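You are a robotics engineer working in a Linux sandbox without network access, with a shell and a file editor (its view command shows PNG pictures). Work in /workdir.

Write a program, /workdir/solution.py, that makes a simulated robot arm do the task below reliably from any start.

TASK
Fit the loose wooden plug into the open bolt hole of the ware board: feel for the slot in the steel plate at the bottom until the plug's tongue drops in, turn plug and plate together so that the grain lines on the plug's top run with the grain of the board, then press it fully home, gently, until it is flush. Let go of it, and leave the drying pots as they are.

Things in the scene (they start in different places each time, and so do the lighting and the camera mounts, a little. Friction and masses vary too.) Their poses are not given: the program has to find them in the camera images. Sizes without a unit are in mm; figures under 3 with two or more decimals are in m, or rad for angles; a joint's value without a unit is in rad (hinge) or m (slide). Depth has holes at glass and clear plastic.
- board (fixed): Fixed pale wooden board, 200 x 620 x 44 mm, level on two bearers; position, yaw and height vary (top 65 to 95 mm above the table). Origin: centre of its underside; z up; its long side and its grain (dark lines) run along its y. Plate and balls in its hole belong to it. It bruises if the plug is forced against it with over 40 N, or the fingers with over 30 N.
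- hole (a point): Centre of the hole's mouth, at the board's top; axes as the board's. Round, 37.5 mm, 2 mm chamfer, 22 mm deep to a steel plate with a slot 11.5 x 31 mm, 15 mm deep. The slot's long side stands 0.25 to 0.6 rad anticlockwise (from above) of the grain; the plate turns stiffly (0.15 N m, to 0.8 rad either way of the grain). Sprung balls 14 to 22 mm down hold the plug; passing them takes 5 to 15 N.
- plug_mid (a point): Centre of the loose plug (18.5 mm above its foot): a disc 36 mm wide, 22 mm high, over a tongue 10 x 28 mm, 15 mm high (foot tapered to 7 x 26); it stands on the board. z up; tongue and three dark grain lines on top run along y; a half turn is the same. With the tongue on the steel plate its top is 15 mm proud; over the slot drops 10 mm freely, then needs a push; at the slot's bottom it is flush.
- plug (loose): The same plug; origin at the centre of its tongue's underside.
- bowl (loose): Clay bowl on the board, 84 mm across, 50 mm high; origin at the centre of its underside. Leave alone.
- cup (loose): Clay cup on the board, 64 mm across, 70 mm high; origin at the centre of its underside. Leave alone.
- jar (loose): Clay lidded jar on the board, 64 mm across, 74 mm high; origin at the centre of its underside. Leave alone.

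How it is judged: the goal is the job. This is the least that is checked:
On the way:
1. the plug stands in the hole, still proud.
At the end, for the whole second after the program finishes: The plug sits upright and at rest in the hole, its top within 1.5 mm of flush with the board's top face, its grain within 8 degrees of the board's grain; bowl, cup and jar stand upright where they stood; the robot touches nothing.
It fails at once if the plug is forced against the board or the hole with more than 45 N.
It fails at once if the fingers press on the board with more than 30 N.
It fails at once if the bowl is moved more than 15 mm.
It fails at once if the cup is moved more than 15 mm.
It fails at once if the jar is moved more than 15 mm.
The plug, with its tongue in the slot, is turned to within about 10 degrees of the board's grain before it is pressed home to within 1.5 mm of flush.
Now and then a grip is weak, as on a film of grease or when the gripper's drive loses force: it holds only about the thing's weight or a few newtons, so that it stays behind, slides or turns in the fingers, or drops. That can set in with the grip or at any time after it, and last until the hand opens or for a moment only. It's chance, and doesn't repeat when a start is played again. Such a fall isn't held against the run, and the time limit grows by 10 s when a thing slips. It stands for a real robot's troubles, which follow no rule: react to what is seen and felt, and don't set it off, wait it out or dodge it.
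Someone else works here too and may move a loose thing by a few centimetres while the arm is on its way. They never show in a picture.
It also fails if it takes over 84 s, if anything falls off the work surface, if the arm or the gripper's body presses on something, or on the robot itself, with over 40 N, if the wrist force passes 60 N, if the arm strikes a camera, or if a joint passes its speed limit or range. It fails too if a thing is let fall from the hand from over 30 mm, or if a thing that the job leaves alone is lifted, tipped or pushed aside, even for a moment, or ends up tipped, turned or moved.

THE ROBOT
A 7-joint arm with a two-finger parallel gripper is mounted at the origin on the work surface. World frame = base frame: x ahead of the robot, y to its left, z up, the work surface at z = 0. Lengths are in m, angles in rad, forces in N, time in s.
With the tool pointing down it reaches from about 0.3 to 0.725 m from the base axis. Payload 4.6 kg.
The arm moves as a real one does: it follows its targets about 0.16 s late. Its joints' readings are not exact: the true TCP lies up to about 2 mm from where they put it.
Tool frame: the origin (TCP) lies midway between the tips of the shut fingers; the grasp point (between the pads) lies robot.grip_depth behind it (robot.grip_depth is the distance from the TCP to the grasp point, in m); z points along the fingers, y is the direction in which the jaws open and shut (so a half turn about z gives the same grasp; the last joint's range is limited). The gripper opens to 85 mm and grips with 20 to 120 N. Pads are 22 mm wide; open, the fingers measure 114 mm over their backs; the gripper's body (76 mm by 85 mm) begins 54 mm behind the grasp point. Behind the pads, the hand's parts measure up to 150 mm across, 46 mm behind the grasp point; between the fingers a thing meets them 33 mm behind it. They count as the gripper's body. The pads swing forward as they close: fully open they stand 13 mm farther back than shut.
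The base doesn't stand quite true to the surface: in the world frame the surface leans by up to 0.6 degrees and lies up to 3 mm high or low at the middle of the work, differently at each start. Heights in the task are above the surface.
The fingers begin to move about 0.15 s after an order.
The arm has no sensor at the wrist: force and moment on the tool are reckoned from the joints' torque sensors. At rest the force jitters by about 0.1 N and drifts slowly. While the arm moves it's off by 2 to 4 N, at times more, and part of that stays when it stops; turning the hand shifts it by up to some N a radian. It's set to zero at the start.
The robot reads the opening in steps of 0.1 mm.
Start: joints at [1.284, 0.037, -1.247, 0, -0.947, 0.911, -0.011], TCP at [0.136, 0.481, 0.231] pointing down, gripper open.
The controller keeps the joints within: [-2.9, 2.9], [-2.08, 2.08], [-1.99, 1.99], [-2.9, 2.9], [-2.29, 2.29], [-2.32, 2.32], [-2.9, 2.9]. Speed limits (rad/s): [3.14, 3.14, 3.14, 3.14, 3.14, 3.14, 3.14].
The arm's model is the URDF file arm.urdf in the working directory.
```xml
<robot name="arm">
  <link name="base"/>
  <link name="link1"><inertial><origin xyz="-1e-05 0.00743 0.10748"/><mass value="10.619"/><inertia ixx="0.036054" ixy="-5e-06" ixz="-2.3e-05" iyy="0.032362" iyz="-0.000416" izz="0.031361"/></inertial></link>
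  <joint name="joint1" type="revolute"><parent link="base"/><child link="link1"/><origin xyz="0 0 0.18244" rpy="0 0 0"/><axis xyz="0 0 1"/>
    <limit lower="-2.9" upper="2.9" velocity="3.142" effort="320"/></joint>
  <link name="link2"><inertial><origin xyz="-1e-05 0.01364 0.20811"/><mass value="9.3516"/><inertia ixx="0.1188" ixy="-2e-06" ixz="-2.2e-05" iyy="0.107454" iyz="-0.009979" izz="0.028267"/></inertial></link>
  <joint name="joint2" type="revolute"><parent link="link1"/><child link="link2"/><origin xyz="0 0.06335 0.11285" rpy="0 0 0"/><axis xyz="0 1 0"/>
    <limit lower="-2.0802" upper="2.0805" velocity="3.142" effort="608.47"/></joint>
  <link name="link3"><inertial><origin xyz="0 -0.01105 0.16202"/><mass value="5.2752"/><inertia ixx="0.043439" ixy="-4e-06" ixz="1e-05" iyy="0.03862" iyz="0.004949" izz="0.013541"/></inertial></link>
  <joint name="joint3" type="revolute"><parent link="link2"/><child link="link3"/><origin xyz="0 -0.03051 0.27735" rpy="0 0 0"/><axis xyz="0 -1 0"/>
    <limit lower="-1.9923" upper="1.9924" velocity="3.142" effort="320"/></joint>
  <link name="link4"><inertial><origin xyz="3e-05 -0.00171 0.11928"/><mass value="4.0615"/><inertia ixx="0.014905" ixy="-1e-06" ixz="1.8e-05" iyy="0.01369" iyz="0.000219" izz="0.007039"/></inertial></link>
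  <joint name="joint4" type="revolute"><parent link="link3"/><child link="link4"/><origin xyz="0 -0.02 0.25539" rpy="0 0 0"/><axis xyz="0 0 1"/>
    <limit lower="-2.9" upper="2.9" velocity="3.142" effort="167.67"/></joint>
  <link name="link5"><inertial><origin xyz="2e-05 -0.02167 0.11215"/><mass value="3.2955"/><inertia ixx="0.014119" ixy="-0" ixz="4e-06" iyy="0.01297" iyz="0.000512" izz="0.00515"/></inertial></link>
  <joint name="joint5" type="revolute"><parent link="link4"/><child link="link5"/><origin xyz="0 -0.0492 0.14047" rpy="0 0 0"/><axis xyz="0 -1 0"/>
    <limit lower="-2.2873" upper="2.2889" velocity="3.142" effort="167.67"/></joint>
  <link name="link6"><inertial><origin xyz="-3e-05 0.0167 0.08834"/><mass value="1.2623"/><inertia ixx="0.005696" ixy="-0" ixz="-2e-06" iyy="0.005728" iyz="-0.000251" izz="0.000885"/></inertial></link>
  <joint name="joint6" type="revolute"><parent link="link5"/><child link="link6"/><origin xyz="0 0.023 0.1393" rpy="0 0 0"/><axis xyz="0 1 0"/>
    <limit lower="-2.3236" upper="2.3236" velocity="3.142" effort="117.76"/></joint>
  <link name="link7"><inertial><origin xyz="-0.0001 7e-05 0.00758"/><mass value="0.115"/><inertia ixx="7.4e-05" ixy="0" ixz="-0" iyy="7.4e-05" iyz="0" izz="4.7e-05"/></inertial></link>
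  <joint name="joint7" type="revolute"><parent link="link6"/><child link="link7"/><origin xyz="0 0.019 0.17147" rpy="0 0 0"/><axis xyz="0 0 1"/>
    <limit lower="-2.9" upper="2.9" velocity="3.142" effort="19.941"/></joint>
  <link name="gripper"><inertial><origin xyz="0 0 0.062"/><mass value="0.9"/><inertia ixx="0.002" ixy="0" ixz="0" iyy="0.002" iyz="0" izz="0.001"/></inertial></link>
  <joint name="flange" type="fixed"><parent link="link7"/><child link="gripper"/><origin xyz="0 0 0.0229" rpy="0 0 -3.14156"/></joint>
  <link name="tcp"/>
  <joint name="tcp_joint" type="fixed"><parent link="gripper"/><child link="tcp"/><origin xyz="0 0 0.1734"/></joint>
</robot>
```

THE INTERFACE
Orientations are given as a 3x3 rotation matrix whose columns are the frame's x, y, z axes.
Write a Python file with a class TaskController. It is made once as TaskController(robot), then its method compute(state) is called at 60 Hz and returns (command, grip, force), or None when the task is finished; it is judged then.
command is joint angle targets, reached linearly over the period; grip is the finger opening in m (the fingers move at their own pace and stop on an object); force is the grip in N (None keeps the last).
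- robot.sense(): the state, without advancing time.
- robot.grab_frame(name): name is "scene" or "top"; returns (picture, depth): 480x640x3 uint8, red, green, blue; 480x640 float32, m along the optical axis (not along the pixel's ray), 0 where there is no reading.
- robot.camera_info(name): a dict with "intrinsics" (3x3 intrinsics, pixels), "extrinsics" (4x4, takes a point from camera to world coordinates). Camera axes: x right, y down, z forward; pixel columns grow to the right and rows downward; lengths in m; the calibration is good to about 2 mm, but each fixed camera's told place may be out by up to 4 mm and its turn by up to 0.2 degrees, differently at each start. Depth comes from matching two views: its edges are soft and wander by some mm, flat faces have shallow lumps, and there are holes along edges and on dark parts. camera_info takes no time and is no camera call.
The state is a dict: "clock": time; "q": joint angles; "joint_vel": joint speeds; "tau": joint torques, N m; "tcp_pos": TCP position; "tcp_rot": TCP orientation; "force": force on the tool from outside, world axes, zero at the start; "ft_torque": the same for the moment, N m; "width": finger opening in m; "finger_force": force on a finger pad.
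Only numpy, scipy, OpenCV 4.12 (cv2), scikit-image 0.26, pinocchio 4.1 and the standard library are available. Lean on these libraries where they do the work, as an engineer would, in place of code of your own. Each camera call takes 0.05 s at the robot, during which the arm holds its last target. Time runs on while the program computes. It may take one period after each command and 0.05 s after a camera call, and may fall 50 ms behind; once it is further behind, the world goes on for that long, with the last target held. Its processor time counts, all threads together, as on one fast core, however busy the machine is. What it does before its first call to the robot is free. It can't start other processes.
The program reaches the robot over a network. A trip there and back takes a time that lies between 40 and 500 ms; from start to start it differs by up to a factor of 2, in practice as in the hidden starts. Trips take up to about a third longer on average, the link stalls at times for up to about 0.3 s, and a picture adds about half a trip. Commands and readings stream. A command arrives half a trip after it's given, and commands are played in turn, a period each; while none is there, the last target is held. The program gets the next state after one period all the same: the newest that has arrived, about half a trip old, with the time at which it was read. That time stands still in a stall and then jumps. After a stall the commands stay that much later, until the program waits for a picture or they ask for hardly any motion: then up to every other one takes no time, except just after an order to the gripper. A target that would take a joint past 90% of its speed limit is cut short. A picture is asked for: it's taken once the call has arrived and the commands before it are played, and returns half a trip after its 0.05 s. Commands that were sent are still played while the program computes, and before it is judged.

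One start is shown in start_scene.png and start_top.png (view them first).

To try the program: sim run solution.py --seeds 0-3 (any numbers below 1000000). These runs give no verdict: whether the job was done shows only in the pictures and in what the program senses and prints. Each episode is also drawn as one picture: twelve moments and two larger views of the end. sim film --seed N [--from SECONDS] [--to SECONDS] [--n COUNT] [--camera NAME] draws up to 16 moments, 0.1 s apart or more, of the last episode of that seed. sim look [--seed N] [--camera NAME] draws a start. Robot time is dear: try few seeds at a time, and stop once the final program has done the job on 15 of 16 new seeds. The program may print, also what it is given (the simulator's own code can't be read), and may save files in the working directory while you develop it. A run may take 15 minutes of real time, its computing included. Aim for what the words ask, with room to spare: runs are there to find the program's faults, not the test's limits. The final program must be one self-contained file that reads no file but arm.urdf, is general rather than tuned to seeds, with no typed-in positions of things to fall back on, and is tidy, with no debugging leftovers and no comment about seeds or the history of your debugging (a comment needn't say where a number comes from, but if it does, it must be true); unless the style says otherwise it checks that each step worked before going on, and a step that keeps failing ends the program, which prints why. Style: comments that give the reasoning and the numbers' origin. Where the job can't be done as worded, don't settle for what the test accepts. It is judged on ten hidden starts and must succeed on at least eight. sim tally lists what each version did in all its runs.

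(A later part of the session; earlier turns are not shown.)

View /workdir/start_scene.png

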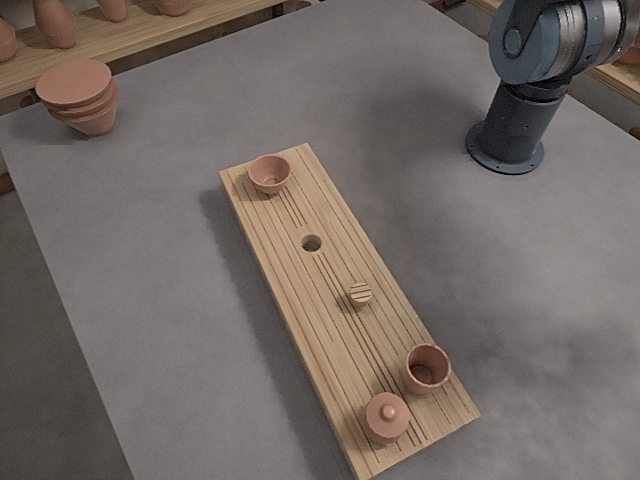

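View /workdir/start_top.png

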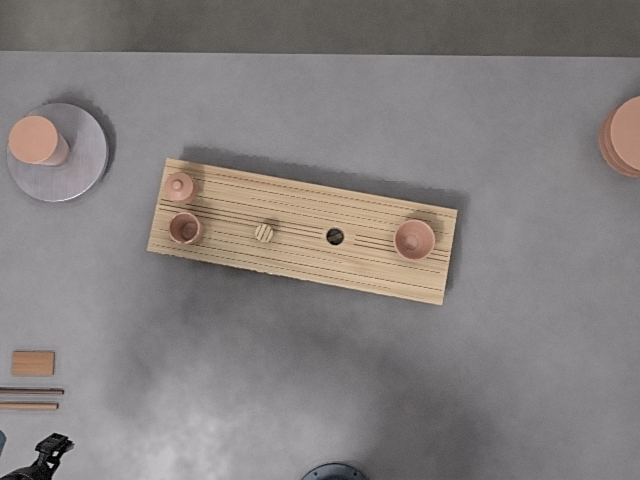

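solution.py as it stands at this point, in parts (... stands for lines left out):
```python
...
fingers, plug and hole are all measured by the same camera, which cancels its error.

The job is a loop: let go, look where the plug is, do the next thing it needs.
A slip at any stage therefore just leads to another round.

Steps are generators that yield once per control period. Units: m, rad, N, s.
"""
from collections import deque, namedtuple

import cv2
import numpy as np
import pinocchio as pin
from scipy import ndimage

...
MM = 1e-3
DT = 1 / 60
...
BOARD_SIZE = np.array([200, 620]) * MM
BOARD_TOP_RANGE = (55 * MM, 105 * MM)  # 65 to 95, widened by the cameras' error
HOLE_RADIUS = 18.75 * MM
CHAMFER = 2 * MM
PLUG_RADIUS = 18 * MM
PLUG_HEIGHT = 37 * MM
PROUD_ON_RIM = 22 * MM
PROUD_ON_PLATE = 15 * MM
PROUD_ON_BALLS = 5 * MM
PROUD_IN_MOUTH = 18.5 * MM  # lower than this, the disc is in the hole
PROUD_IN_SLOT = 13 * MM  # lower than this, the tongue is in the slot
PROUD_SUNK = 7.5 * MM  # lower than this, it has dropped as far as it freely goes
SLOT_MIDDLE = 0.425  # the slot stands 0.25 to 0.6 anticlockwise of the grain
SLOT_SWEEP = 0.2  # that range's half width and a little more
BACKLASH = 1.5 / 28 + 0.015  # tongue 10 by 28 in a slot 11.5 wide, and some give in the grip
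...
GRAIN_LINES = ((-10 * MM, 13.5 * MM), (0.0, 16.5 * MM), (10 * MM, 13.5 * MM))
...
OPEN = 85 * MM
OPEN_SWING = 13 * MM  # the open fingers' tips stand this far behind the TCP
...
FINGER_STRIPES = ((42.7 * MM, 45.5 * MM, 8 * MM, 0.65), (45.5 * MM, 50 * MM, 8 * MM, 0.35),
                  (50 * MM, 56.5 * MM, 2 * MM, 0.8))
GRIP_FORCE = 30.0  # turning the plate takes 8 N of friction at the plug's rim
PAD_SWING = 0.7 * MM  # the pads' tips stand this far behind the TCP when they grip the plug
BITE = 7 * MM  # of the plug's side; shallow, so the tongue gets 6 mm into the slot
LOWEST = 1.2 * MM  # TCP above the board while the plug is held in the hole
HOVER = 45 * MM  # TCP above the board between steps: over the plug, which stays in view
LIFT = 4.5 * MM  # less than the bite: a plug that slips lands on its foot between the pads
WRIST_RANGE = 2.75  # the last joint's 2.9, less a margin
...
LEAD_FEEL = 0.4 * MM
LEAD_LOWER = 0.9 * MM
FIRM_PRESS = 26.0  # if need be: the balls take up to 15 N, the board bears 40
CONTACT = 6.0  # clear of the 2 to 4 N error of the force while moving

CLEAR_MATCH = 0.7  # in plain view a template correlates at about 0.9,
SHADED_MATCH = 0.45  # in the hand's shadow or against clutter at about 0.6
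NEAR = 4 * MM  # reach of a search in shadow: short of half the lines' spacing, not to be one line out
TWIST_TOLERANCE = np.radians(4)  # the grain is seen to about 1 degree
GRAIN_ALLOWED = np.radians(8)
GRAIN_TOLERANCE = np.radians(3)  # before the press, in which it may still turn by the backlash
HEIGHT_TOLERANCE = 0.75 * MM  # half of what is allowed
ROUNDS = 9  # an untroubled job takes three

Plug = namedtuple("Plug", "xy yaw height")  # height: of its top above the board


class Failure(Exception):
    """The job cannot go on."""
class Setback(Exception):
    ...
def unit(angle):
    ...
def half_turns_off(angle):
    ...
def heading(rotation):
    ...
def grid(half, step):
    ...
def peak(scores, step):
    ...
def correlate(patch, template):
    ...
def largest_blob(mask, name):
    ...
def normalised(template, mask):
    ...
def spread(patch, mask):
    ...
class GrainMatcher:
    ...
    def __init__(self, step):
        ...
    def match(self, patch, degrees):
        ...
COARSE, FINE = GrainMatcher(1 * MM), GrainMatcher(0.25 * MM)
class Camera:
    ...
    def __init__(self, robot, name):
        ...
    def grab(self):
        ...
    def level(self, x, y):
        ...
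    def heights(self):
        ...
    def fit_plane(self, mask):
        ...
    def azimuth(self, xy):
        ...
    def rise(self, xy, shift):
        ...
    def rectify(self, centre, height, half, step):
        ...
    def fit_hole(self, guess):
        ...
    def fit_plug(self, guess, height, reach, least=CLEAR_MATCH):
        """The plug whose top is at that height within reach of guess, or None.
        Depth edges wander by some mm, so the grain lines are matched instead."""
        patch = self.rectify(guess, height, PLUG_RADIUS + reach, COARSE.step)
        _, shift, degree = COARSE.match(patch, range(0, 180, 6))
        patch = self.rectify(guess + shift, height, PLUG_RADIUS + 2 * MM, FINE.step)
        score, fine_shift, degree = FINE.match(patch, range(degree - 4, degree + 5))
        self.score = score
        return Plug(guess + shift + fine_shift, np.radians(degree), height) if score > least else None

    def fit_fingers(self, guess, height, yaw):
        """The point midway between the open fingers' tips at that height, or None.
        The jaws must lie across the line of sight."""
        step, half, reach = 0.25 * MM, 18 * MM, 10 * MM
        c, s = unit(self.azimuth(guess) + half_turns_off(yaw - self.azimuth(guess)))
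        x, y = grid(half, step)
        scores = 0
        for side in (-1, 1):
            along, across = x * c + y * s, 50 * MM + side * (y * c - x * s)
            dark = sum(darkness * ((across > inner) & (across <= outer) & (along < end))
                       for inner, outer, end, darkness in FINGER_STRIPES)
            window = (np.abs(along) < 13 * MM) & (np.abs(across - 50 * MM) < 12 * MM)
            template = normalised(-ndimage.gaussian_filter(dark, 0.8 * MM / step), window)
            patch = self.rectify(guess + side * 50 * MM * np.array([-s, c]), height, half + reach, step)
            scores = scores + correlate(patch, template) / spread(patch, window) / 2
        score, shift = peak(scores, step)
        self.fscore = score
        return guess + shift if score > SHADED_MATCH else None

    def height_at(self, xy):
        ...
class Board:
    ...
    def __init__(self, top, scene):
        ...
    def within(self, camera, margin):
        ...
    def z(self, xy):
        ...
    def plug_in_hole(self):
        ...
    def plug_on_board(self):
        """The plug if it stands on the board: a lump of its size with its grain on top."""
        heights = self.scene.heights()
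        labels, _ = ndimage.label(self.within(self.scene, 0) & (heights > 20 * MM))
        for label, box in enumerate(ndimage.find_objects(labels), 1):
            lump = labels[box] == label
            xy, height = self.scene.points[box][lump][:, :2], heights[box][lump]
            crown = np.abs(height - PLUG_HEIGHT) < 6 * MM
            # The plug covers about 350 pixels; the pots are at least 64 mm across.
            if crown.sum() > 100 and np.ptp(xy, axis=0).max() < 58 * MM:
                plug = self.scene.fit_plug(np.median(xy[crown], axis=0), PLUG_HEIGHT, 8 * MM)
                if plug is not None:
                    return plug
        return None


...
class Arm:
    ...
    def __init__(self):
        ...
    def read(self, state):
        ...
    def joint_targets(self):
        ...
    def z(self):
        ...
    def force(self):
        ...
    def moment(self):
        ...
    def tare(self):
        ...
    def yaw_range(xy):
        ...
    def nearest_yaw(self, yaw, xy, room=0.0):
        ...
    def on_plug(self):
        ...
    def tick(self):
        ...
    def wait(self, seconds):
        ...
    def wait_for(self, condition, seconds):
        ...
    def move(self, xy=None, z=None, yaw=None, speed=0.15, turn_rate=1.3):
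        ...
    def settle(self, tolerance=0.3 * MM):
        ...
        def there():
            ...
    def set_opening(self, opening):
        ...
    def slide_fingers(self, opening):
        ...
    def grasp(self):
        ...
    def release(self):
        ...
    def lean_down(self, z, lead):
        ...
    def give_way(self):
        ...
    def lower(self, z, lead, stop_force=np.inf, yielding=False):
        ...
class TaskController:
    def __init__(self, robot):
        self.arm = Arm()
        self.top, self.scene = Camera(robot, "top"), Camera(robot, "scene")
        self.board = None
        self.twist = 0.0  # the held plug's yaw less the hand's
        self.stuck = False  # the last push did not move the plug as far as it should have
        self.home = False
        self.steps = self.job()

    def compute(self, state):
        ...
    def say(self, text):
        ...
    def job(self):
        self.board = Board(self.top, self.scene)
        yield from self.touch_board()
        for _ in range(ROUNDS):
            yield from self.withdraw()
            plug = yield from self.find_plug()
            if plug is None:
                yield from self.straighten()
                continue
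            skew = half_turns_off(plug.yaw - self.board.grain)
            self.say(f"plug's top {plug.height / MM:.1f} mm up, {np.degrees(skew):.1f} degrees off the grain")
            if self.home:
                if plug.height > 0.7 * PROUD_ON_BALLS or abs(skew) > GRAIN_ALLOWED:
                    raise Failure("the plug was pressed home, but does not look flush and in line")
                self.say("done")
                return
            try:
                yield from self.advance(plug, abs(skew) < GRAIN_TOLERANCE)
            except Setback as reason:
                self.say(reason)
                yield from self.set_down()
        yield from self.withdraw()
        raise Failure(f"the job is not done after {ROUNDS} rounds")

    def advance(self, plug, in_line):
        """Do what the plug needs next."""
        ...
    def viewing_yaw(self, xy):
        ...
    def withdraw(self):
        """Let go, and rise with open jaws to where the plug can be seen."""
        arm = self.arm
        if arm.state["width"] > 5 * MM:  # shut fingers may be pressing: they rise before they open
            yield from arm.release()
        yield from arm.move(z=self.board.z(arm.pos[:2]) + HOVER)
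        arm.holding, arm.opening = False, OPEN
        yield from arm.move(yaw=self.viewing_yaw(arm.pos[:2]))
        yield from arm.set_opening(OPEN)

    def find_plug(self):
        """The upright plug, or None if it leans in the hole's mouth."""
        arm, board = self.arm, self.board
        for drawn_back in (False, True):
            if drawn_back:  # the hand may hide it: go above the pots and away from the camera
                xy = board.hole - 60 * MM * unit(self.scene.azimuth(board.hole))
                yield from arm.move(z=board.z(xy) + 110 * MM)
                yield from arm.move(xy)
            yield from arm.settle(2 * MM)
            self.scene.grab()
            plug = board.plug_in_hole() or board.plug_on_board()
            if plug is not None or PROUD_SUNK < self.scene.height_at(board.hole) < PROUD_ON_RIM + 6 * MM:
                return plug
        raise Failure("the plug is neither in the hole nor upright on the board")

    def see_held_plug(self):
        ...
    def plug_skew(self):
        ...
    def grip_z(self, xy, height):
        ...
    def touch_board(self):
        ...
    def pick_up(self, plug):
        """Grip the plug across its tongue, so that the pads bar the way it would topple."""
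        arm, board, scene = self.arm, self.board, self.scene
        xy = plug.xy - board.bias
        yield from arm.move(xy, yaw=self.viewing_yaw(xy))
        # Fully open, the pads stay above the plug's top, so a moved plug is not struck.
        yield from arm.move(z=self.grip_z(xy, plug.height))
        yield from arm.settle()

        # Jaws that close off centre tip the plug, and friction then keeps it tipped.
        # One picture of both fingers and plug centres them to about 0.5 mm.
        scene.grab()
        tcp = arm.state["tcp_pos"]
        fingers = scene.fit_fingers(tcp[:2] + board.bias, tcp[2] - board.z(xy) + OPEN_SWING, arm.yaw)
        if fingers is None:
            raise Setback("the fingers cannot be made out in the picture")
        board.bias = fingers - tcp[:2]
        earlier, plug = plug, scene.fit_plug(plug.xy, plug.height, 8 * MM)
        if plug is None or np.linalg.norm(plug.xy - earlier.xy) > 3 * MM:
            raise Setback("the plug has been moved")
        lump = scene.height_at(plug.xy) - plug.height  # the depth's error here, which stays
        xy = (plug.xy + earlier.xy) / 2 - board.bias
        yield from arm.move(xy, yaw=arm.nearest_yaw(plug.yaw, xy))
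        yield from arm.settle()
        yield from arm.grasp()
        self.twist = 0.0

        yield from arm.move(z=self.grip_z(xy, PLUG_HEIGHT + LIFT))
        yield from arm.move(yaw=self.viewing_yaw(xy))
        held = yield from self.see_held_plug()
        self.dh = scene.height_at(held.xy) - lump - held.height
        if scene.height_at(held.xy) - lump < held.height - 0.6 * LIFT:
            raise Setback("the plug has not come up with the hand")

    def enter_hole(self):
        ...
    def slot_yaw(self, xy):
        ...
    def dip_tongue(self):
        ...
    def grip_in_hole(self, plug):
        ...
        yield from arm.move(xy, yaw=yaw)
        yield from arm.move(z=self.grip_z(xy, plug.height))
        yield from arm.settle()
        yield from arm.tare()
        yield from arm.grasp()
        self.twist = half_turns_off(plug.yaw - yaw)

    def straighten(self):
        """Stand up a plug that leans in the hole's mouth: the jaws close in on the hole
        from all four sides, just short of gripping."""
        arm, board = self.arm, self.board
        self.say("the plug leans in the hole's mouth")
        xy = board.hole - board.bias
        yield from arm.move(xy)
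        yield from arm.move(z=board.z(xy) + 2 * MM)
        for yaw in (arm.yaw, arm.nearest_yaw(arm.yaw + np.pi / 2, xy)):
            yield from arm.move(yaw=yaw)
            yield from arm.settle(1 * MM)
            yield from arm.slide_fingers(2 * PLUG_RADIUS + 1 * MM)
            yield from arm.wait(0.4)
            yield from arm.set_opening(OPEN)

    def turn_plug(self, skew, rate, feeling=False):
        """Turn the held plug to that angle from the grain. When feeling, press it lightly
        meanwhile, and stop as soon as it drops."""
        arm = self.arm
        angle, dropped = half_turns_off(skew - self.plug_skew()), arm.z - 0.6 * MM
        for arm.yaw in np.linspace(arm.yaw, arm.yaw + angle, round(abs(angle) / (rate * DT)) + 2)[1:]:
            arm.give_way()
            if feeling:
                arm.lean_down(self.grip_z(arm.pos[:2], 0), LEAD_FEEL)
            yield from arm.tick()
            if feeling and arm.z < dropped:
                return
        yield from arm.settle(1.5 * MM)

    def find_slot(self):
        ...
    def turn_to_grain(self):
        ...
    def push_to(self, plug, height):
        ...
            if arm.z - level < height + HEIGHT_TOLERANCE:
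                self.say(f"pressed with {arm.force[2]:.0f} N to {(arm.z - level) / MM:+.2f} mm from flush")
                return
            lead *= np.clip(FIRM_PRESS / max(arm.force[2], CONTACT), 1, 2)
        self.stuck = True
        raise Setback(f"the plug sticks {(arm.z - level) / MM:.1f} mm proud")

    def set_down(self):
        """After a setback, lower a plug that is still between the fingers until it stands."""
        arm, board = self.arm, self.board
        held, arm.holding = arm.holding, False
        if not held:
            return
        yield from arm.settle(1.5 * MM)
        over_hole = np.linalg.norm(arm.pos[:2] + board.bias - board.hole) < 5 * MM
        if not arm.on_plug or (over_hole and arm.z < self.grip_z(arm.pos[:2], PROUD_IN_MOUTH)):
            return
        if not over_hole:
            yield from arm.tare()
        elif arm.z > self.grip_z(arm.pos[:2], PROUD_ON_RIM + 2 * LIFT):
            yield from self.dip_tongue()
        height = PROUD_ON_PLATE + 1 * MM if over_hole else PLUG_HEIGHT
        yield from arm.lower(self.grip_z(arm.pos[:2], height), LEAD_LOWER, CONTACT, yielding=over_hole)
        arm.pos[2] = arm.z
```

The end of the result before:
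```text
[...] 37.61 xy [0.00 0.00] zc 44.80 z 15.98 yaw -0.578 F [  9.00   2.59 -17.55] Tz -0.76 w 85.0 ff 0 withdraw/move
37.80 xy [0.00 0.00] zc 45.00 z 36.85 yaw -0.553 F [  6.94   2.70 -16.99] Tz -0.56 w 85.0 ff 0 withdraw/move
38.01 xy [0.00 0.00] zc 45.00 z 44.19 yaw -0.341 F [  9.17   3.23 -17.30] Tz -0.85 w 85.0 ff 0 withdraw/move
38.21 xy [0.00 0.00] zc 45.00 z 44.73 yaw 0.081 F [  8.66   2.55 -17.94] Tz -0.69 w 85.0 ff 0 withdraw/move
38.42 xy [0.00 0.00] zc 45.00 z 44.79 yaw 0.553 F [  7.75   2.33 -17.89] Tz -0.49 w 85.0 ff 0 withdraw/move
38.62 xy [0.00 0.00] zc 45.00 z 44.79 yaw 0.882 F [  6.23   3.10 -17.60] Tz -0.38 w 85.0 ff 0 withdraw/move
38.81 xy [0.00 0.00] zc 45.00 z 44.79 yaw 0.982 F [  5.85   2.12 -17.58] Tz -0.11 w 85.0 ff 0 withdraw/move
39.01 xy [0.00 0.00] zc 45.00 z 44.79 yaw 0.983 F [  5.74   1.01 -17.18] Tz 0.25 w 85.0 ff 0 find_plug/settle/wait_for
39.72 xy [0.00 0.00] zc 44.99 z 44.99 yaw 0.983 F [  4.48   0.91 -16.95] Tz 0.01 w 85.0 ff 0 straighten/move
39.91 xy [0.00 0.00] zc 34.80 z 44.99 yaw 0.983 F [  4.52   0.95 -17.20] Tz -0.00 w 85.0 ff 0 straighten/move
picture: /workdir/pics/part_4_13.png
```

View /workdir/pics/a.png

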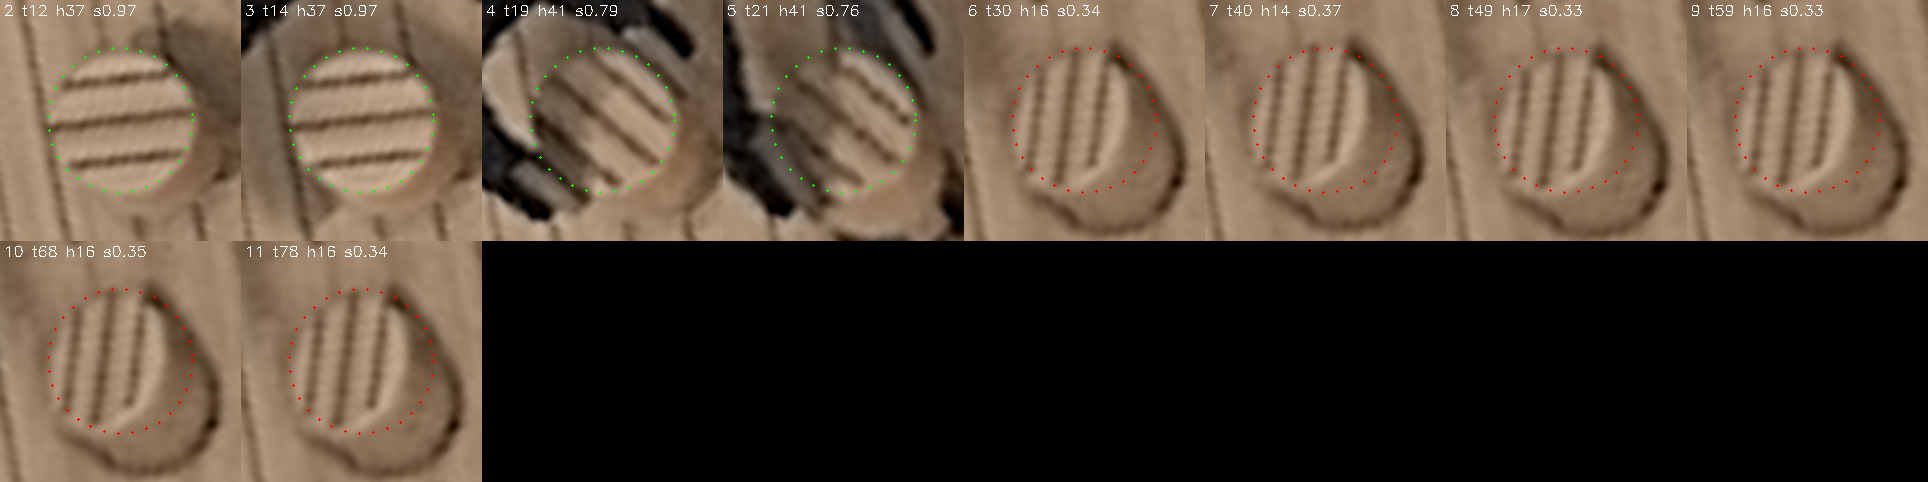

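```bash
cd /workdir; python - <<'E'
s=open('solution.py').read()
def rep(a,b):
    global s
    assert s.count(a)==1,(s.count(a),a)
    s=s.replace(a,b)
def between(a,b,new):
    global s
    i=s.index(a);j=s.index(b,i) if b else len(s)
    s=s[:i]+new+s[j:]
between("    def straighten","    def turn_plug","")
rep("""            if plug is None:
                yield from self.straighten()
                continue
""","")
rep('''        """The upright plug, or None if it leans in the hole's mouth."""\n''',"")
rep("if plug is not None or PROUD_SUNK < self.scene.height_at(board.hole) < PROUD_ON_RIM + 6 * MM:","if plug is not None:")
rep("the plug is neither in the hole nor upright on the board","no upright plug is to be seen, in the hole or on the board")
rep("        self.score = score\n","");rep("        self.fscore = score\n","")
rep("        self.dh = scene.height_at(held.xy) - lump - held.height\n","")
rep("arm.holding, arm.opening = False, OPEN","arm.opening = OPEN")
rep("np.radians(3)","np.radians(3.5)")
rep("from collections import deque, namedtuple","from collections import Counter, deque, namedtuple")
rep("ROUNDS = 9  # an untroubled job takes three","ROUNDS = 8  # an untroubled job takes three\nTRIES = 3  # of a step that goes wrong in the same way")
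rep("        for _ in range(ROUNDS):\n","        setbacks = Counter()\n        for _ in range(ROUNDS):\n")
rep("""                yield from self.set_down()
""","""                yield from self.set_down()
                setbacks[str(reason)] += 1
                if setbacks[str(reason)] == TRIES:
                    yield from self.withdraw()
                    raise Failure(f"{TRIES} times over, {reason}") from reason
""")
rep("""f"the fingers closed to {self.state['width'] / MM:.1f} mm, which is not the plug\"""",'"the fingers did not close on the plug"')
rep("""f"the plug sticks {(arm.z - level) / MM:.1f} mm proud\"""",'"the plug does not give way to a firm push"')
rep("        self.twist = 0.0\n\n","        self.stand, self.twist = xy, 0.0\n\n")
rep("        self.stuck = False  #","        self.stand = None  # where the plug was picked up\n        self.stuck = False  #")
between("    def set_down",None,'''    def set_down(self):
        """After a setback, lower a plug that is still between the fingers to where it can stand."""
        arm, board = self.arm, self.board
        held, arm.holding = arm.holding, False
        if not held:
            return
        yield from arm.settle(1.5 * MM)
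        if not arm.on_plug:
            return
        xy = arm.pos[:2].copy()
        if np.linalg.norm(xy + board.bias - board.hole) < 5 * MM:
            if arm.z > self.grip_z(xy, PROUD_ON_RIM + 2 * LIFT):
                yield from self.dip_tongue()
            yield from arm.lower(self.grip_z(xy, PROUD_ON_PLATE + 1 * MM), LEAD_LOWER, CONTACT, yielding=True)
            if arm.z < self.grip_z(xy, PROUD_ON_RIM - CHAMFER):
                return
            # Let go on the rim, it would lean over and lock there. It goes back for a fresh grip.
            yield from arm.move(z=self.grip_z(xy, PLUG_HEIGHT + 2 * LIFT), speed=0.03)
            xy = xy if self.stand is None else self.stand
            yield from arm.move(xy, self.grip_z(xy, PLUG_HEIGHT + 2 * LIFT), speed=0.08)
            yield from arm.settle()
        yield from arm.tare()
        yield from arm.lower(self.grip_z(xy, PLUG_HEIGHT), LEAD_LOWER, CONTACT)
        arm.pos[2] = arm.z
''')
rep("            xy = xy if self.stand is None else self.stand\n","            xy = self.stand\n")
open('solution.py','w').write(s)
E
cat solution.py
cat >> inj.py <<'E'
_D2=TaskController
class TaskController(_D2):
    k=0
    def advance(s,plug,in_line):
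        if plug.height<.008 and s.mode=='fake':
            s.k+=1
            if s.k==1: print('fake nudge');plug=plug._replace(height=.009);in_line=False
            if s.k==2: print('fake stuck');s.stuck=True
        yield from super().advance(plug,in_line)
E
for a in "rim 13" "fake 18"; do set -- $a; (cat solution.py devtail.py; echo "MODE='$1'"; cat inj.py) > dev_$1.py; sim run dev_$1.py --seeds $2; done
```

```text
"""Fit the wooden plug into the ware board, grain with grain, and press it flush.

The hole forgives 2.75 mm (clearance and chamfer), but cameras and arm may
disagree by twice that. So heights are taken from one touch on the board, and
fingers, plug and hole are all measured by the same camera, which cancels its error.

The job is a loop: let go, look where the plug is, do the next thing it needs.
A slip at any stage therefore just leads to another round.

Steps are generators that yield once per control period. Units: m, rad, N, s.
"""
from collections import Counter, deque, namedtuple

import cv2
import numpy as np
import pinocchio as pin
from scipy import ndimage

cv2.setNumThreads(1)  # the processor time of all threads counts

MM = 1e-3
DT = 1 / 60

# The things, from the task's description.
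BOARD_SIZE = np.array([200, 620]) * MM
BOARD_TOP_RANGE = (55 * MM, 105 * MM)  # 65 to 95, widened by the cameras' error
HOLE_RADIUS = 18.75 * MM
CHAMFER = 2 * MM
PLUG_RADIUS = 18 * MM
PLUG_HEIGHT = 37 * MM
PROUD_ON_RIM = 22 * MM
PROUD_ON_PLATE = 15 * MM
PROUD_ON_BALLS = 5 * MM
PROUD_IN_MOUTH = 18.5 * MM  # lower than this, the disc is in the hole
PROUD_IN_SLOT = 13 * MM  # lower than this, the tongue is in the slot
PROUD_SUNK = 7.5 * MM  # lower than this, it has dropped as far as it freely goes
SLOT_MIDDLE = 0.425  # the slot stands 0.25 to 0.6 anticlockwise of the grain
SLOT_SWEEP = 0.2  # that range's half width and a little more
BACKLASH = 1.5 / 28 + 0.015  # tongue 10 by 28 in a slot 11.5 wide, and some give in the grip
# The plug's grain lines as (offset, half length), measured in the pictures.
GRAIN_LINES = ((-10 * MM, 13.5 * MM), (0.0, 16.5 * MM), (10 * MM, 13.5 * MM))

# The hand.
OPEN = 85 * MM
OPEN_SWING = 13 * MM  # the open fingers' tips stand this far behind the TCP
# An open finger's tip as the scene camera sees it, measured in its pictures: stripes
# of (inner y, outer y, x of the end, darkness) for pad face, pad and finger's back.
FINGER_STRIPES = ((42.7 * MM, 45.5 * MM, 8 * MM, 0.65), (45.5 * MM, 50 * MM, 8 * MM, 0.35),
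                  (50 * MM, 56.5 * MM, 2 * MM, 0.8))
GRIP_FORCE = 30.0  # turning the plate takes 8 N of friction at the plug's rim
PAD_SWING = 0.7 * MM  # the pads' tips stand this far behind the TCP when they grip the plug
BITE = 7 * MM  # of the plug's side; shallow, so the tongue gets 6 mm into the slot
LOWEST = 1.2 * MM  # TCP above the board while the plug is held in the hole
HOVER = 45 * MM  # TCP above the board between steps: over the plug, which stays in view
LIFT = 4.5 * MM  # less than the bite: a plug that slips lands on its foot between the pads
WRIST_RANGE = 2.75  # the last joint's 2.9, less a margin

# In contact the arm presses with 15 to 25 N (measured) per mm that its target is
# ahead of it. Bounding that lead bounds the force, however late the readings come.
LEAD_FEEL = 0.4 * MM
LEAD_LOWER = 0.9 * MM
FIRM_PRESS = 26.0  # if need be: the balls take up to 15 N, the board bears 40
CONTACT = 6.0  # clear of the 2 to 4 N error of the force while moving

CLEAR_MATCH = 0.7  # in plain view a template correlates at about 0.9,
SHADED_MATCH = 0.45  # in the hand's shadow or against clutter at about 0.6
NEAR = 4 * MM  # reach of a search in shadow: short of half the lines' spacing, not to be one line out
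TWIST_TOLERANCE = np.radians(4)  # the grain is seen to about 1 degree
GRAIN_ALLOWED = np.radians(8)
GRAIN_TOLERANCE = np.radians(3.5)  # before the press, in which it may still turn by the backlash
HEIGHT_TOLERANCE = 0.75 * MM  # half of what is allowed
ROUNDS = 8  # an untroubled job takes three
TRIES = 3  # of a step that goes wrong in the same way

Plug = namedtuple("Plug", "xy yaw height")  # height: of its top above the board


class Failure(Exception):
    """The job cannot go on."""


class Setback(Exception):
    """A step went wrong, but can be tried again after letting go."""


def unit(angle):
    return np.array([np.cos(angle), np.sin(angle)])


def half_turns_off(angle):
    """The angle less whole half turns, which change neither plug nor grasp."""
    return (angle + np.pi / 2) % np.pi - np.pi / 2


def heading(rotation):
    return np.arctan2(rotation[1, 0], rotation[0, 0])


# ---------------------------------------------------------------- seeing

def grid(half, step):
    ticks = np.arange(-round(half / step), round(half / step) + 1) * step
    return np.meshgrid(ticks, ticks)


def peak(scores, step):
    """The best score of a square map, and its shift from the map's middle."""
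    _, score, _, place = cv2.minMaxLoc(scores)
    return score, (np.array(place) - (len(scores) - 1) / 2) * step


def correlate(patch, template):
    return cv2.matchTemplate(patch, template.astype(np.float32), cv2.TM_CCORR)


def largest_blob(mask, name):
    labels, count = ndimage.label(mask)
    if not count:
        raise Failure(f"the {name} is not in the picture")
    return labels == 1 + np.bincount(labels.ravel())[1:].argmax()


def normalised(template, mask):
    template = (template - template[mask].mean()) * mask
    return template / np.sqrt((template ** 2).sum())


def spread(patch, mask):
    """Dividing by this turns the correlation with a normalised template into a coefficient."""
    variance = correlate(patch ** 2, mask) - correlate(patch, mask) ** 2 / mask.sum()
    return np.sqrt(np.maximum(variance, 1e-3))


class GrainMatcher:
    """Normalised correlation with the plug's three lines, at every whole degree."""

    def __init__(self, step):
        self.step = step
        self.brush = cv2.getStructuringElement(cv2.MORPH_ELLIPSE, (2 * round(2.5 * MM / step) + 1,) * 2)
        x, y = grid(PLUG_RADIUS, step)
        self.disc = np.hypot(x, y) <= PLUG_RADIUS
        self.templates = []
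        for c, s in unit(np.radians(np.arange(180))).T:
            along, across = x * c + y * s, y * c - x * s
            ink = sum(np.exp(-0.5 * ((across - offset) / MM) ** 2)
                      / (1 + np.exp((np.abs(along) - half_length) / (0.6 * MM)))
                      for offset, half_length in GRAIN_LINES)
            self.templates.append(normalised(ink, self.disc))

    def match(self, patch, degrees):
        """The best (score, shift, degree) among those angles."""
        # In the logarithm, a dark line is about as deep in shadow as in the light.
        ink = cv2.morphologyEx(np.log(np.maximum(patch, 10)), cv2.MORPH_BLACKHAT, self.brush)
        ink = np.minimum(ink, 0.5)
        scale = spread(ink, self.disc)
        fits = [(*peak(correlate(ink, self.templates[d % 180]) / scale, self.step), d) for d in degrees]
        return max(fits, key=lambda fit: fit[0])


COARSE, FINE = GrainMatcher(1 * MM), GrainMatcher(0.25 * MM)


class Camera:
    """One camera. All it reports is in its own, slightly wrong, idea of the world,
    with heights measured from the board's top as this camera sees it."""

    def __init__(self, robot, name):
        self.robot, self.name = robot, name
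        info = robot.camera_info(name)
        self.origin = info["extrinsics"][:3, 3]
        self.to_pixel = info["intrinsics"] @ info["extrinsics"][:3, :3].T
        pixels = np.dstack([*np.meshgrid(np.arange(640), np.arange(480)), np.ones((480, 640))])
        self.rays = cv2.transform(pixels, np.linalg.inv(self.to_pixel))
        self.plane = self.grey = self.points = None

    def grab(self):
        picture, depth = self.robot.grab_frame(self.name)
        self.grey = cv2.cvtColor(picture, cv2.COLOR_RGB2GRAY).astype(np.float32)
        self.points = self.origin + self.rays * np.where(depth > 0, depth, np.nan)[..., None]

    def level(self, x, y):
        return self.plane[0] * x + self.plane[1] * y + self.plane[2]

    def heights(self):
        return self.points[..., 2] - self.level(self.points[..., 0], self.points[..., 1])

    def fit_plane(self, mask):
        """Fit the board's top to the masked pixels, leaving out what stands on it."""
        x, y, z = self.points[mask][::4].T
        self.plane = np.array([0, 0, np.median(z)])
        for band in (8 * MM, 6 * MM, 6 * MM):
            flat = np.abs(z - self.level(x, y)) < band
            terms = np.array([x[flat], y[flat], np.ones(flat.sum())])
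            self.plane = np.linalg.solve(np.einsum("in,jn", terms, terms), np.einsum("in,n", terms, z[flat]))

    def azimuth(self, xy):
        """Direction from a place on the board towards the camera."""
        return np.arctan2(*(self.origin[:2] - xy)[::-1])

    def rise(self, xy, shift):
        """How much higher than assumed a point over xy must be, to seem shifted like that."""
        parallax = (xy - self.origin[:2]) / (self.origin[2] - self.level(*xy))
        return shift @ parallax / (parallax @ parallax)

    def rectify(self, centre, height, half, step):
        """The picture of a square at that height, as if seen from straight above."""
        x, y = grid(half, step)
        x, y = x + centre[0], y + centre[1]
        pixels = cv2.transform(np.dstack([x, y, self.level(x, y) + height]) - self.origin, self.to_pixel)
        return cv2.remap(self.grey, (pixels[..., :2] / pixels[..., 2:]).astype(np.float32), None, cv2.INTER_CUBIC)

    def fit_hole(self, guess):
        """The hole's centre, from the half of its rim nearer the camera. Only there
        does the dark plate meet the rim; on the far side the pale wall lies between."""
        step = 0.25 * MM
        x, y = grid(HOLE_RADIUS + 3 * MM, step)
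        outward = (np.hypot(x, y) - HOLE_RADIUS) / MM
        arc = (np.cos(np.arctan2(y, x) - self.azimuth(guess)) > 0) & (np.abs(outward) < 3)
        edge = arc * outward * np.exp(-0.5 * outward ** 2)
        edge[arc] -= edge[arc].mean()
        # Gamma is undone, or blur would shift the edge towards its dark side.
        patch = np.maximum(self.rectify(guess, -CHAMFER, HOLE_RADIUS + 18 * MM, step), 0) ** 2.2
        score, shift = peak(correlate(patch, edge / np.abs(edge).sum()), step)
        if score < 0.1 * np.median(patch):  # a true rim gives about 0.3 of the wood's brightness
            raise Failure(f"the {self.name} camera shows no rim where the hole should be")
        return guess + shift

    def fit_plug(self, guess, height, reach, least=CLEAR_MATCH):
        """The plug whose top is at that height within reach of guess, or None.
        Depth edges wander by some mm, so the grain lines are matched instead."""
        patch = self.rectify(guess, height, PLUG_RADIUS + reach, COARSE.step)
        _, shift, degree = COARSE.match(patch, range(0, 180, 6))
        patch = self.rectify(guess + shift, height, PLUG_RADIUS + 2 * MM, FINE.step)
        score, fine_shift, degree = FINE.match(patch, range(degree - 4, degree + 5))
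        return Plug(guess + shift + fine_shift, np.radians(degree), height) if score > least else None

    def fit_fingers(self, guess, height, yaw):
        """The point midway between the open fingers' tips at that height, or None.
        The jaws must lie across the line of sight."""
        step, half, reach = 0.25 * MM, 18 * MM, 10 * MM
        c, s = unit(self.azimuth(guess) + half_turns_off(yaw - self.azimuth(guess)))
        x, y = grid(half, step)
        scores = 0
        for side in (-1, 1):
            along, across = x * c + y * s, 50 * MM + side * (y * c - x * s)
            dark = sum(darkness * ((across > inner) & (across <= outer) & (along < end))
                       for inner, outer, end, darkness in FINGER_STRIPES)
            window = (np.abs(along) < 13 * MM) & (np.abs(across - 50 * MM) < 12 * MM)
            template = normalised(-ndimage.gaussian_filter(dark, 0.8 * MM / step), window)
            patch = self.rectify(guess + side * 50 * MM * np.array([-s, c]), height, half + reach, step)
            scores = scores + correlate(patch, template) / spread(patch, window) / 2
        score, shift = peak(scores, step)
        return guess + shift if score > SHADED_MATCH else None

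    def height_at(self, xy):
        """Height of a plug's top around xy, from its middle (lumps put it out by up to 2 mm), or NaN."""
        points = self.points[np.hypot(self.points[..., 0] - xy[0], self.points[..., 1] - xy[1]) < PLUG_RADIUS / 2]
        heights = points[:, 2] - self.level(points[:, 0], points[:, 1])
        heights = heights[heights < PLUG_HEIGHT + 15 * MM]  # what is higher is the hand
        return np.median(heights) if len(heights) >= 20 else np.nan


class Board:
    """The board, its hole and the plug on it, in the scene camera's coordinates.
    That camera sees between the fingers; the top camera's view ends when the arm arrives."""

    def __init__(self, top, scene):
        self.scene = scene
        top.grab()
        scene.grab()
        z = top.points[..., 2]
        slab = largest_blob((z > BOARD_TOP_RANGE[0]) & (z < BOARD_TOP_RANGE[1]), "board")
        top.fit_plane(slab)
        face = ndimage.binary_opening(slab & (np.abs(top.heights()) < 8 * MM))
        centre, size, angle = cv2.minAreaRect(top.points[face][:, :2].astype(np.float32))
        if np.abs(np.sort(size) - BOARD_SIZE).max() > 25 * MM:
            raise Failure(f"what should be the board measures {np.round(size, 3)} m")
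        self.centre = np.array(centre)
        self.grain = np.radians(angle) + (np.pi / 2 if size[0] < size[1] else 0)
        scene.fit_plane(self.within(scene, 15 * MM))

        dip = largest_blob(self.within(top, 20 * MM) & (top.heights() < -10 * MM), "hole")
        hole_from_top = top.fit_hole(np.median(top.points[dip][:, :2], axis=0))
        self.hole = scene.fit_hole(hole_from_top)

        # Until the fingers have been seen, the truth is taken as midway between the cameras.
        self.bias = (self.hole - hole_from_top) / 2  # scene camera's x, y less the arm's
        self.plane = (top.plane + scene.plane) / 2  # in the arm's coordinates

    def within(self, camera, margin):
        """Pixels that show something over the board, at least margin from its edges."""
        x, y = np.moveaxis(camera.points[..., :2] - self.centre, -1, 0)
        c, s = unit(self.grain)
        half = BOARD_SIZE / 2 - margin
        return (np.abs(y * c - x * s) < half[0]) & (np.abs(x * c + y * s) < half[1])

    def z(self, xy):
        """The board's top in the arm's coordinates."""
        return self.plane @ [*xy, 1]

    def plug_in_hole(self):
        """The plug if it is in the hole, be it flush or still on the rim."""
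        height = self.scene.height_at(self.hole)
        if not -5 * MM < height < PROUD_ON_RIM + 6 * MM:
            return None
        plug = self.scene.fit_plug(self.hole, height, NEAR, SHADED_MATCH)
        if plug is None or height > PROUD_IN_MOUTH:
            return plug
        # The hole keeps it on its axis, so its seeming shift along the line of
        # sight is a second measure of its height, about as good as the depth.
        return Plug(self.hole, plug.yaw, height + self.scene.rise(self.hole, plug.xy - self.hole) / 2)

    def plug_on_board(self):
        """The plug if it stands on the board: a lump of its size with its grain on top."""
< truncated lines 315-528 >
..."done")
                return
            try:
                yield from self.advance(plug, abs(skew) < GRAIN_TOLERANCE)
            except Setback as reason:
                self.say(reason)
                yield from self.set_down()
                setbacks[str(reason)] += 1
                if setbacks[str(reason)] == TRIES:
                    yield from self.withdraw()
                    raise Failure(f"{TRIES} times over, {reason}") from reason
        yield from self.withdraw()
        raise Failure(f"the job is not done after {ROUNDS} rounds")

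    def advance(self, plug, in_line):
        """Do what the plug needs next."""
        stuck, self.stuck = self.stuck, False
        if plug.height > PROUD_IN_MOUTH:
            yield from self.pick_up(plug)
            yield from self.enter_hole()
            yield from self.find_slot()
            yield from self.turn_to_grain()
        elif plug.height > PROUD_IN_SLOT or stuck:
            yield from self.grip_in_hole(plug)
            yield from self.arm.move(z=self.arm.pos[2] + 2 * MM)  # off the plate, or out of a jam
            if plug.height > PROUD_IN_SLOT:
                yield from self.turn_plug(SLOT_MIDDLE, 0.8)
            yield from self.find_slot()
            yield from self.turn_to_grain()
        elif in_line:
            yield from self.push_to(plug, 0.0)
            self.home = True
        elif plug.height > PROUD_SUNK:
            yield from self.push_to(plug, PROUD_ON_BALLS)  # it hangs at a tilt, which a flat push undoes
        else:
            yield from self.grip_in_hole(plug)
            yield from self.turn_to_grain()

    # -- looking

    def viewing_yaw(self, xy):
        """With the jaws across the line of sight, the camera sees between them."""
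        return self.arm.nearest_yaw(self.scene.azimuth(xy), xy)

    def withdraw(self):
        """Let go, and rise with open jaws to where the plug can be seen."""
        arm = self.arm
        if arm.state["width"] > 5 * MM:  # shut fingers may be pressing: they rise before they open
            yield from arm.release()
        yield from arm.move(z=self.board.z(arm.pos[:2]) + HOVER)
        arm.opening = OPEN
        yield from arm.move(yaw=self.viewing_yaw(arm.pos[:2]))
        yield from arm.set_opening(OPEN)

    def find_plug(self):
        arm, board = self.arm, self.board
        for drawn_back in (False, True):
            if drawn_back:  # the hand may hide it: go above the pots and away from the camera
                xy = board.hole - 60 * MM * unit(self.scene.azimuth(board.hole))
                yield from arm.move(z=board.z(xy) + 110 * MM)
                yield from arm.move(xy)
            yield from arm.settle(2 * MM)
            self.scene.grab()
            plug = board.plug_in_hole() or board.plug_on_board()
            if plug is not None:
                return plug
        raise Failure("no upright plug is to be seen, in the hole or on the board")

    def see_held_plug(self):
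        """Check that the plug is still square in the fingers. Their shadow can hide the
        lines' ends, so this view is not good enough to aim by."""
        arm, board = self.arm, self.board
        yield from arm.settle(0.6 * MM)
        self.scene.grab()
        tcp = arm.state["tcp_pos"]
        expected = Plug(tcp[:2] + board.bias, arm.yaw + self.twist, tcp[2] - board.z(tcp[:2]) + PAD_SWING + BITE)
        seen = self.scene.fit_plug(expected.xy, expected.height, NEAR, SHADED_MATCH)
        if seen is None:
            raise Setback("the plug's top is not where the fingers should hold it")
        if abs(half_turns_off(seen.yaw - expected.yaw)) > TWIST_TOLERANCE:
            raise Setback("the plug has turned in the fingers")
        return expected

    # -- where the held plug is

    def plug_skew(self):
        return half_turns_off(self.arm.yaw + self.twist - self.board.grain)

    def grip_z(self, xy, height):
        """The TCP's z when it holds a plug whose top is that high above the board."""
        return self.board.z(xy) + max(height - BITE - PAD_SWING, LOWEST)

    # -- steps

    def touch_board(self):
        """Feel the board's height with shut fingers, close beside the hole."""
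        arm, board = self.arm, self.board
        across = unit(board.grain + np.pi / 2)
        xy = board.hole - board.bias - 40 * MM * across * np.sign(across @ board.hole)
        arm.opening = 0.0
        yield from arm.move(xy, yaw=self.viewing_yaw(xy), speed=0.28)  # level, well above the pots
        yield from arm.move(z=board.z(xy) + 12 * MM)  # twice the most that cameras and arm were out together
        yield from arm.settle()
        yield from arm.tare()
        yield from arm.lower(board.z(xy) - 12 * MM, LEAD_LOWER, CONTACT)
        if arm.force[2] < CONTACT:
            raise Failure("the fingers did not find the board's top")
        correction = arm.z - board.z(xy)
        board.plane[2] += correction
        self.say(f"board felt {correction / MM:+.1f} mm from where it was seen")

    def pick_up(self, plug):
        """Grip the plug across its tongue, so that the pads bar the way it would topple."""
        arm, board, scene = self.arm, self.board, self.scene
        xy = plug.xy - board.bias
        yield from arm.move(xy, yaw=self.viewing_yaw(xy))
        # Fully open, the pads stay above the plug's top, so a moved plug is not struck.
        yield from arm.move(z=self.grip_z(xy, plug.height))
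        yield from arm.settle()

        # Jaws that close off centre tip the plug, and friction then keeps it tipped.
        # One picture of both fingers and plug centres them to about 0.5 mm.
        scene.grab()
        tcp = arm.state["tcp_pos"]
        fingers = scene.fit_fingers(tcp[:2] + board.bias, tcp[2] - board.z(xy) + OPEN_SWING, arm.yaw)
        if fingers is None:
            raise Setback("the fingers cannot be made out in the picture")
        board.bias = fingers - tcp[:2]
        earlier, plug = plug, scene.fit_plug(plug.xy, plug.height, 8 * MM)
        if plug is None or np.linalg.norm(plug.xy - earlier.xy) > 3 * MM:
            raise Setback("the plug has been moved")
        lump = scene.height_at(plug.xy) - plug.height  # the depth's error here, which stays
        xy = (plug.xy + earlier.xy) / 2 - board.bias
        yield from arm.move(xy, yaw=arm.nearest_yaw(plug.yaw, xy))
        yield from arm.settle()
        yield from arm.grasp()
        self.stand, self.twist = xy, 0.0

        yield from arm.move(z=self.grip_z(xy, PLUG_HEIGHT + LIFT))
        yield from arm.move(yaw=self.viewing_yaw(xy))
        held = yield from self.see_held_plug()
        if scene.height_at(held.xy) - lump < held.height - 0.6 * LIFT:
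            raise Setback("the plug has not come up with the hand")

    def enter_hole(self):
        """Carry the plug over the hole and lower its disc into the mouth."""
        arm, board = self.arm, self.board
        xy = board.hole - board.bias
        yield from arm.move(xy, self.grip_z(xy, PLUG_HEIGHT + LIFT), speed=0.08)
        yield from self.see_held_plug()
        yield from arm.move(xy, yaw=self.slot_yaw(xy))
        yield from self.dip_tongue()
        if not (yield from arm.lower(self.grip_z(xy, PROUD_ON_PLATE + 2 * MM), LEAD_LOWER, yielding=True)):
            raise Setback("the plug's disc stays on the hole's rim")

    def slot_yaw(self, xy):
        """The hand's yaw for the slot's likeliest direction, with room to sweep and to turn."""
        return self.arm.nearest_yaw(self.board.grain + SLOT_MIDDLE, xy, room=0.6)

    def dip_tongue(self):
        """The tongue has 4 mm of room all round, so it goes into the hole without feeling.
        The disc stops short of the rim even if it has slid down in the fingers."""
        arm = self.arm
        yield from arm.move(z=min(arm.pos[2], self.grip_z(arm.pos[:2], PROUD_ON_RIM + LIFT)), speed=0.02)
        yield from arm.settle()
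        yield from arm.tare()

    def grip_in_hole(self, plug):
        """Grip across the tongue, or as nearly so as the wrist can."""
        arm, board = self.arm, self.board
        xy = board.hole - board.bias
        yaw = self.slot_yaw(xy)
        yaw = np.clip(yaw + half_turns_off(plug.yaw - yaw), *arm.yaw_range(xy))
        yield from arm.move(xy, yaw=yaw)
        yield from arm.move(z=self.grip_z(xy, plug.height))
        yield from arm.settle()
        yield from arm.tare()
        yield from arm.grasp()
        self.twist = half_turns_off(plug.yaw - yaw)

    def turn_plug(self, skew, rate, feeling=False):
        """Turn the held plug to that angle from the grain. When feeling, press it lightly
        meanwhile, and stop as soon as it drops."""
        arm = self.arm
        angle, dropped = half_turns_off(skew - self.plug_skew()), arm.z - 0.6 * MM
        for arm.yaw in np.linspace(arm.yaw, arm.yaw + angle, round(abs(angle) / (rate * DT)) + 2)[1:]:
            arm.give_way()
            if feeling:
                arm.lean_down(self.grip_z(arm.pos[:2], 0), LEAD_FEEL)
            yield from arm.tick()
            if feeling and arm.z < dropped:
                return
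        yield from arm.settle(1.5 * MM)

    def find_slot(self):
        """Sink the tongue into the slot. Where it meets the plate, turn it, lightly pressed, until it drops."""
        arm = self.arm
        deep, start = self.grip_z(arm.pos[:2], 0), self.plug_skew()
        way = None
        for reach in (SLOT_SWEEP, -SLOT_SWEEP, 1.8 * SLOT_SWEEP, -1.8 * SLOT_SWEEP, None):
            if (yield from arm.lower(deep, LEAD_LOWER, yielding=True)):
                self.say("the tongue is in the slot")
                return
            if reach is None:
                raise Setback("the tongue does not go into the slot")
            if way is None:
                self.say("feeling for the slot")
                way = np.copysign(1, arm.moment)  # if the slot has caught the taper, it twists it its own way
            yield from self.turn_plug(start + way * reach, 0.2, feeling=True)

    def turn_to_grain(self):
        """The plate trails the tongue by the backlash. Going past by that much and
        back leaves both in line, so the plug cannot settle askew when let go."""
        yield from self.turn_plug(-np.copysign(BACKLASH, self.plug_skew()), 0.35)
        yield from self.turn_plug(0.0, 0.35)

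    def push_to(self, plug, height):
        """Push the plug's top down to that height with shut fingers, whose tips fit well inside it."""
        arm, board = self.arm, self.board
        xy = board.hole - board.bias
        level = board.z(xy)
        arm.opening = 0.0
        yield from arm.move(xy, level + plug.height + 20 * MM)
        yield from arm.set_opening(0.0)
        yield from arm.move(z=level + max(plug.height, PROUD_ON_BALLS) + 3 * MM)
        yield from arm.settle()
        yield from arm.tare()
        # To go fully home, it is aimed beyond flush and stops on the slot's bottom.
        goal = level + (height or -LEAD_LOWER)
        lead = LEAD_LOWER
        for _ in range(2):
            yield from arm.lower(goal, lead)
            if arm.z - level < height + HEIGHT_TOLERANCE:
                self.say(f"pressed with {arm.force[2]:.0f} N to {(arm.z - level) / MM:+.2f} mm from flush")
                return
            lead *= np.clip(FIRM_PRESS / max(arm.force[2], CONTACT), 1, 2)
        self.stuck = True
        raise Setback("the plug does not give way to a firm push")

    def set_down(self):
        """After a setback, lower a plug that is still between the fingers to where it can stand."""
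        arm, board = self.arm, self.board
        held, arm.holding = arm.holding, False
        if not held:
            return
        yield from arm.settle(1.5 * MM)
        if not arm.on_plug:
            return
        xy = arm.pos[:2].copy()
        if np.linalg.norm(xy + board.bias - board.hole) < 5 * MM:
            if arm.z > self.grip_z(xy, PROUD_ON_RIM + 2 * LIFT):
                yield from self.dip_tongue()
            yield from arm.lower(self.grip_z(xy, PROUD_ON_PLATE + 1 * MM), LEAD_LOWER, CONTACT, yielding=True)
            if arm.z < self.grip_z(xy, PROUD_ON_RIM - CHAMFER):
                return
            # Let go on the rim, it would lean over and lock there. It goes back for a fresh grip.
            yield from arm.move(z=self.grip_z(xy, PLUG_HEIGHT + 2 * LIFT), speed=0.03)
            xy = self.stand
            yield from arm.move(xy, self.grip_z(xy, PLUG_HEIGHT + 2 * LIFT), speed=0.08)
            yield from arm.settle()
        yield from arm.tare()
        yield from arm.lower(self.grip_z(xy, PLUG_HEIGHT), LEAD_LOWER, CONTACT)
        arm.pos[2] = arm.z
seed 13: ran (72.22 s, 1.04 s of it while the program computed)
  peaks (forces smoothed over 0.04 s; joint_speed as a share of its limit): {'wrist_N': 21.63, 'joint_speed': 0.65}
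  printed:
      9.9 s  board felt -1.1 mm from where it was seen
     11.5 s  plug's top 37.0 mm up, -86.1 degrees off the grain
            held shift [-0.5  -0.25] score 0.00 fing 0.00 rise 0.0 bias [-4.5  -0.87]
            held shift [ 0. -1.] score 0.00 fing 0.00 rise 0.0 bias [-4.5  -0.87]
     27.9 s  the plug's disc stays on the hole's rim
     40.1 s  plug's top 37.0 mm up, 23.9 degrees off the grain
            held shift [-0.75 -0.25] score 0.00 fing 0.00 rise 0.0 bias [-4.5  -0.87]
            held shift [-0.75 -1.25] score 0.00 fing 0.00 rise 0.0 bias [-4.5  -0.87]
     57.7 s  the tongue is in the slot
            shift [0. 0.] skew 0.43
     62.5 s  plug's top 5.1 mm up, -1.1 degrees off the grain
     68.8 s  pressed with 14 N to -0.06 mm from flush
     70.3 s  plug's top 0.3 mm up, -0.1 degrees off the grain
     70.3 s  done
    log data/run_5978034331.pkl
seed 13 drawn, picture: /workdir/pics/film_31_13.png
1 run
seed 18: ran (58.16 s, 0.84 s of it while the program computed)
  peaks (forces smoothed over 0.04 s; joint_speed as a share of its limit): {'wrist_N': 16.97, 'joint_speed': 0.48}
  printed:
      9.4 s  board felt +0.9 mm from where it was seen
     10.9 s  plug's top 37.0 mm up, 13.3 degrees off the grain
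            held shift [0.  0.5] score 0.00 fing 0.00 rise 0.0 bias [-0.62  1.38]
            held shift [-1.  0.] score 0.00 fing 0.00 rise 0.0 bias [-0.62  1.38]
     29.5 s  feeling for the slot
     30.8 s  the tongue is in the slot
            shift [ 0.8  -0.23] skew 0.32
     35.1 s  plug's top 4.7 mm up, 0.3 degrees off the grain
    fake nudge
     40.0 s  pressed with 1 N to +5.18 mm from flush
     41.5 s  plug's top 5.2 mm up, 0.3 degrees off the grain
    fake stuck
     45.1 s  the tongue is in the slot
            shift [0. 0.] skew 0.00
     48.5 s  plug's top 4.4 mm up, -0.7 degrees off the grain
     54.8 s  pressed with 15 N to -0.01 mm from flush
     56.3 s  plug's top 0.2 mm up, 0.3 degrees off the grain
     56.3 s  done
    log data/run_6044341359.pkl
seed 18 drawn, picture: /workdir/pics/film_32_18.png
1 run
```

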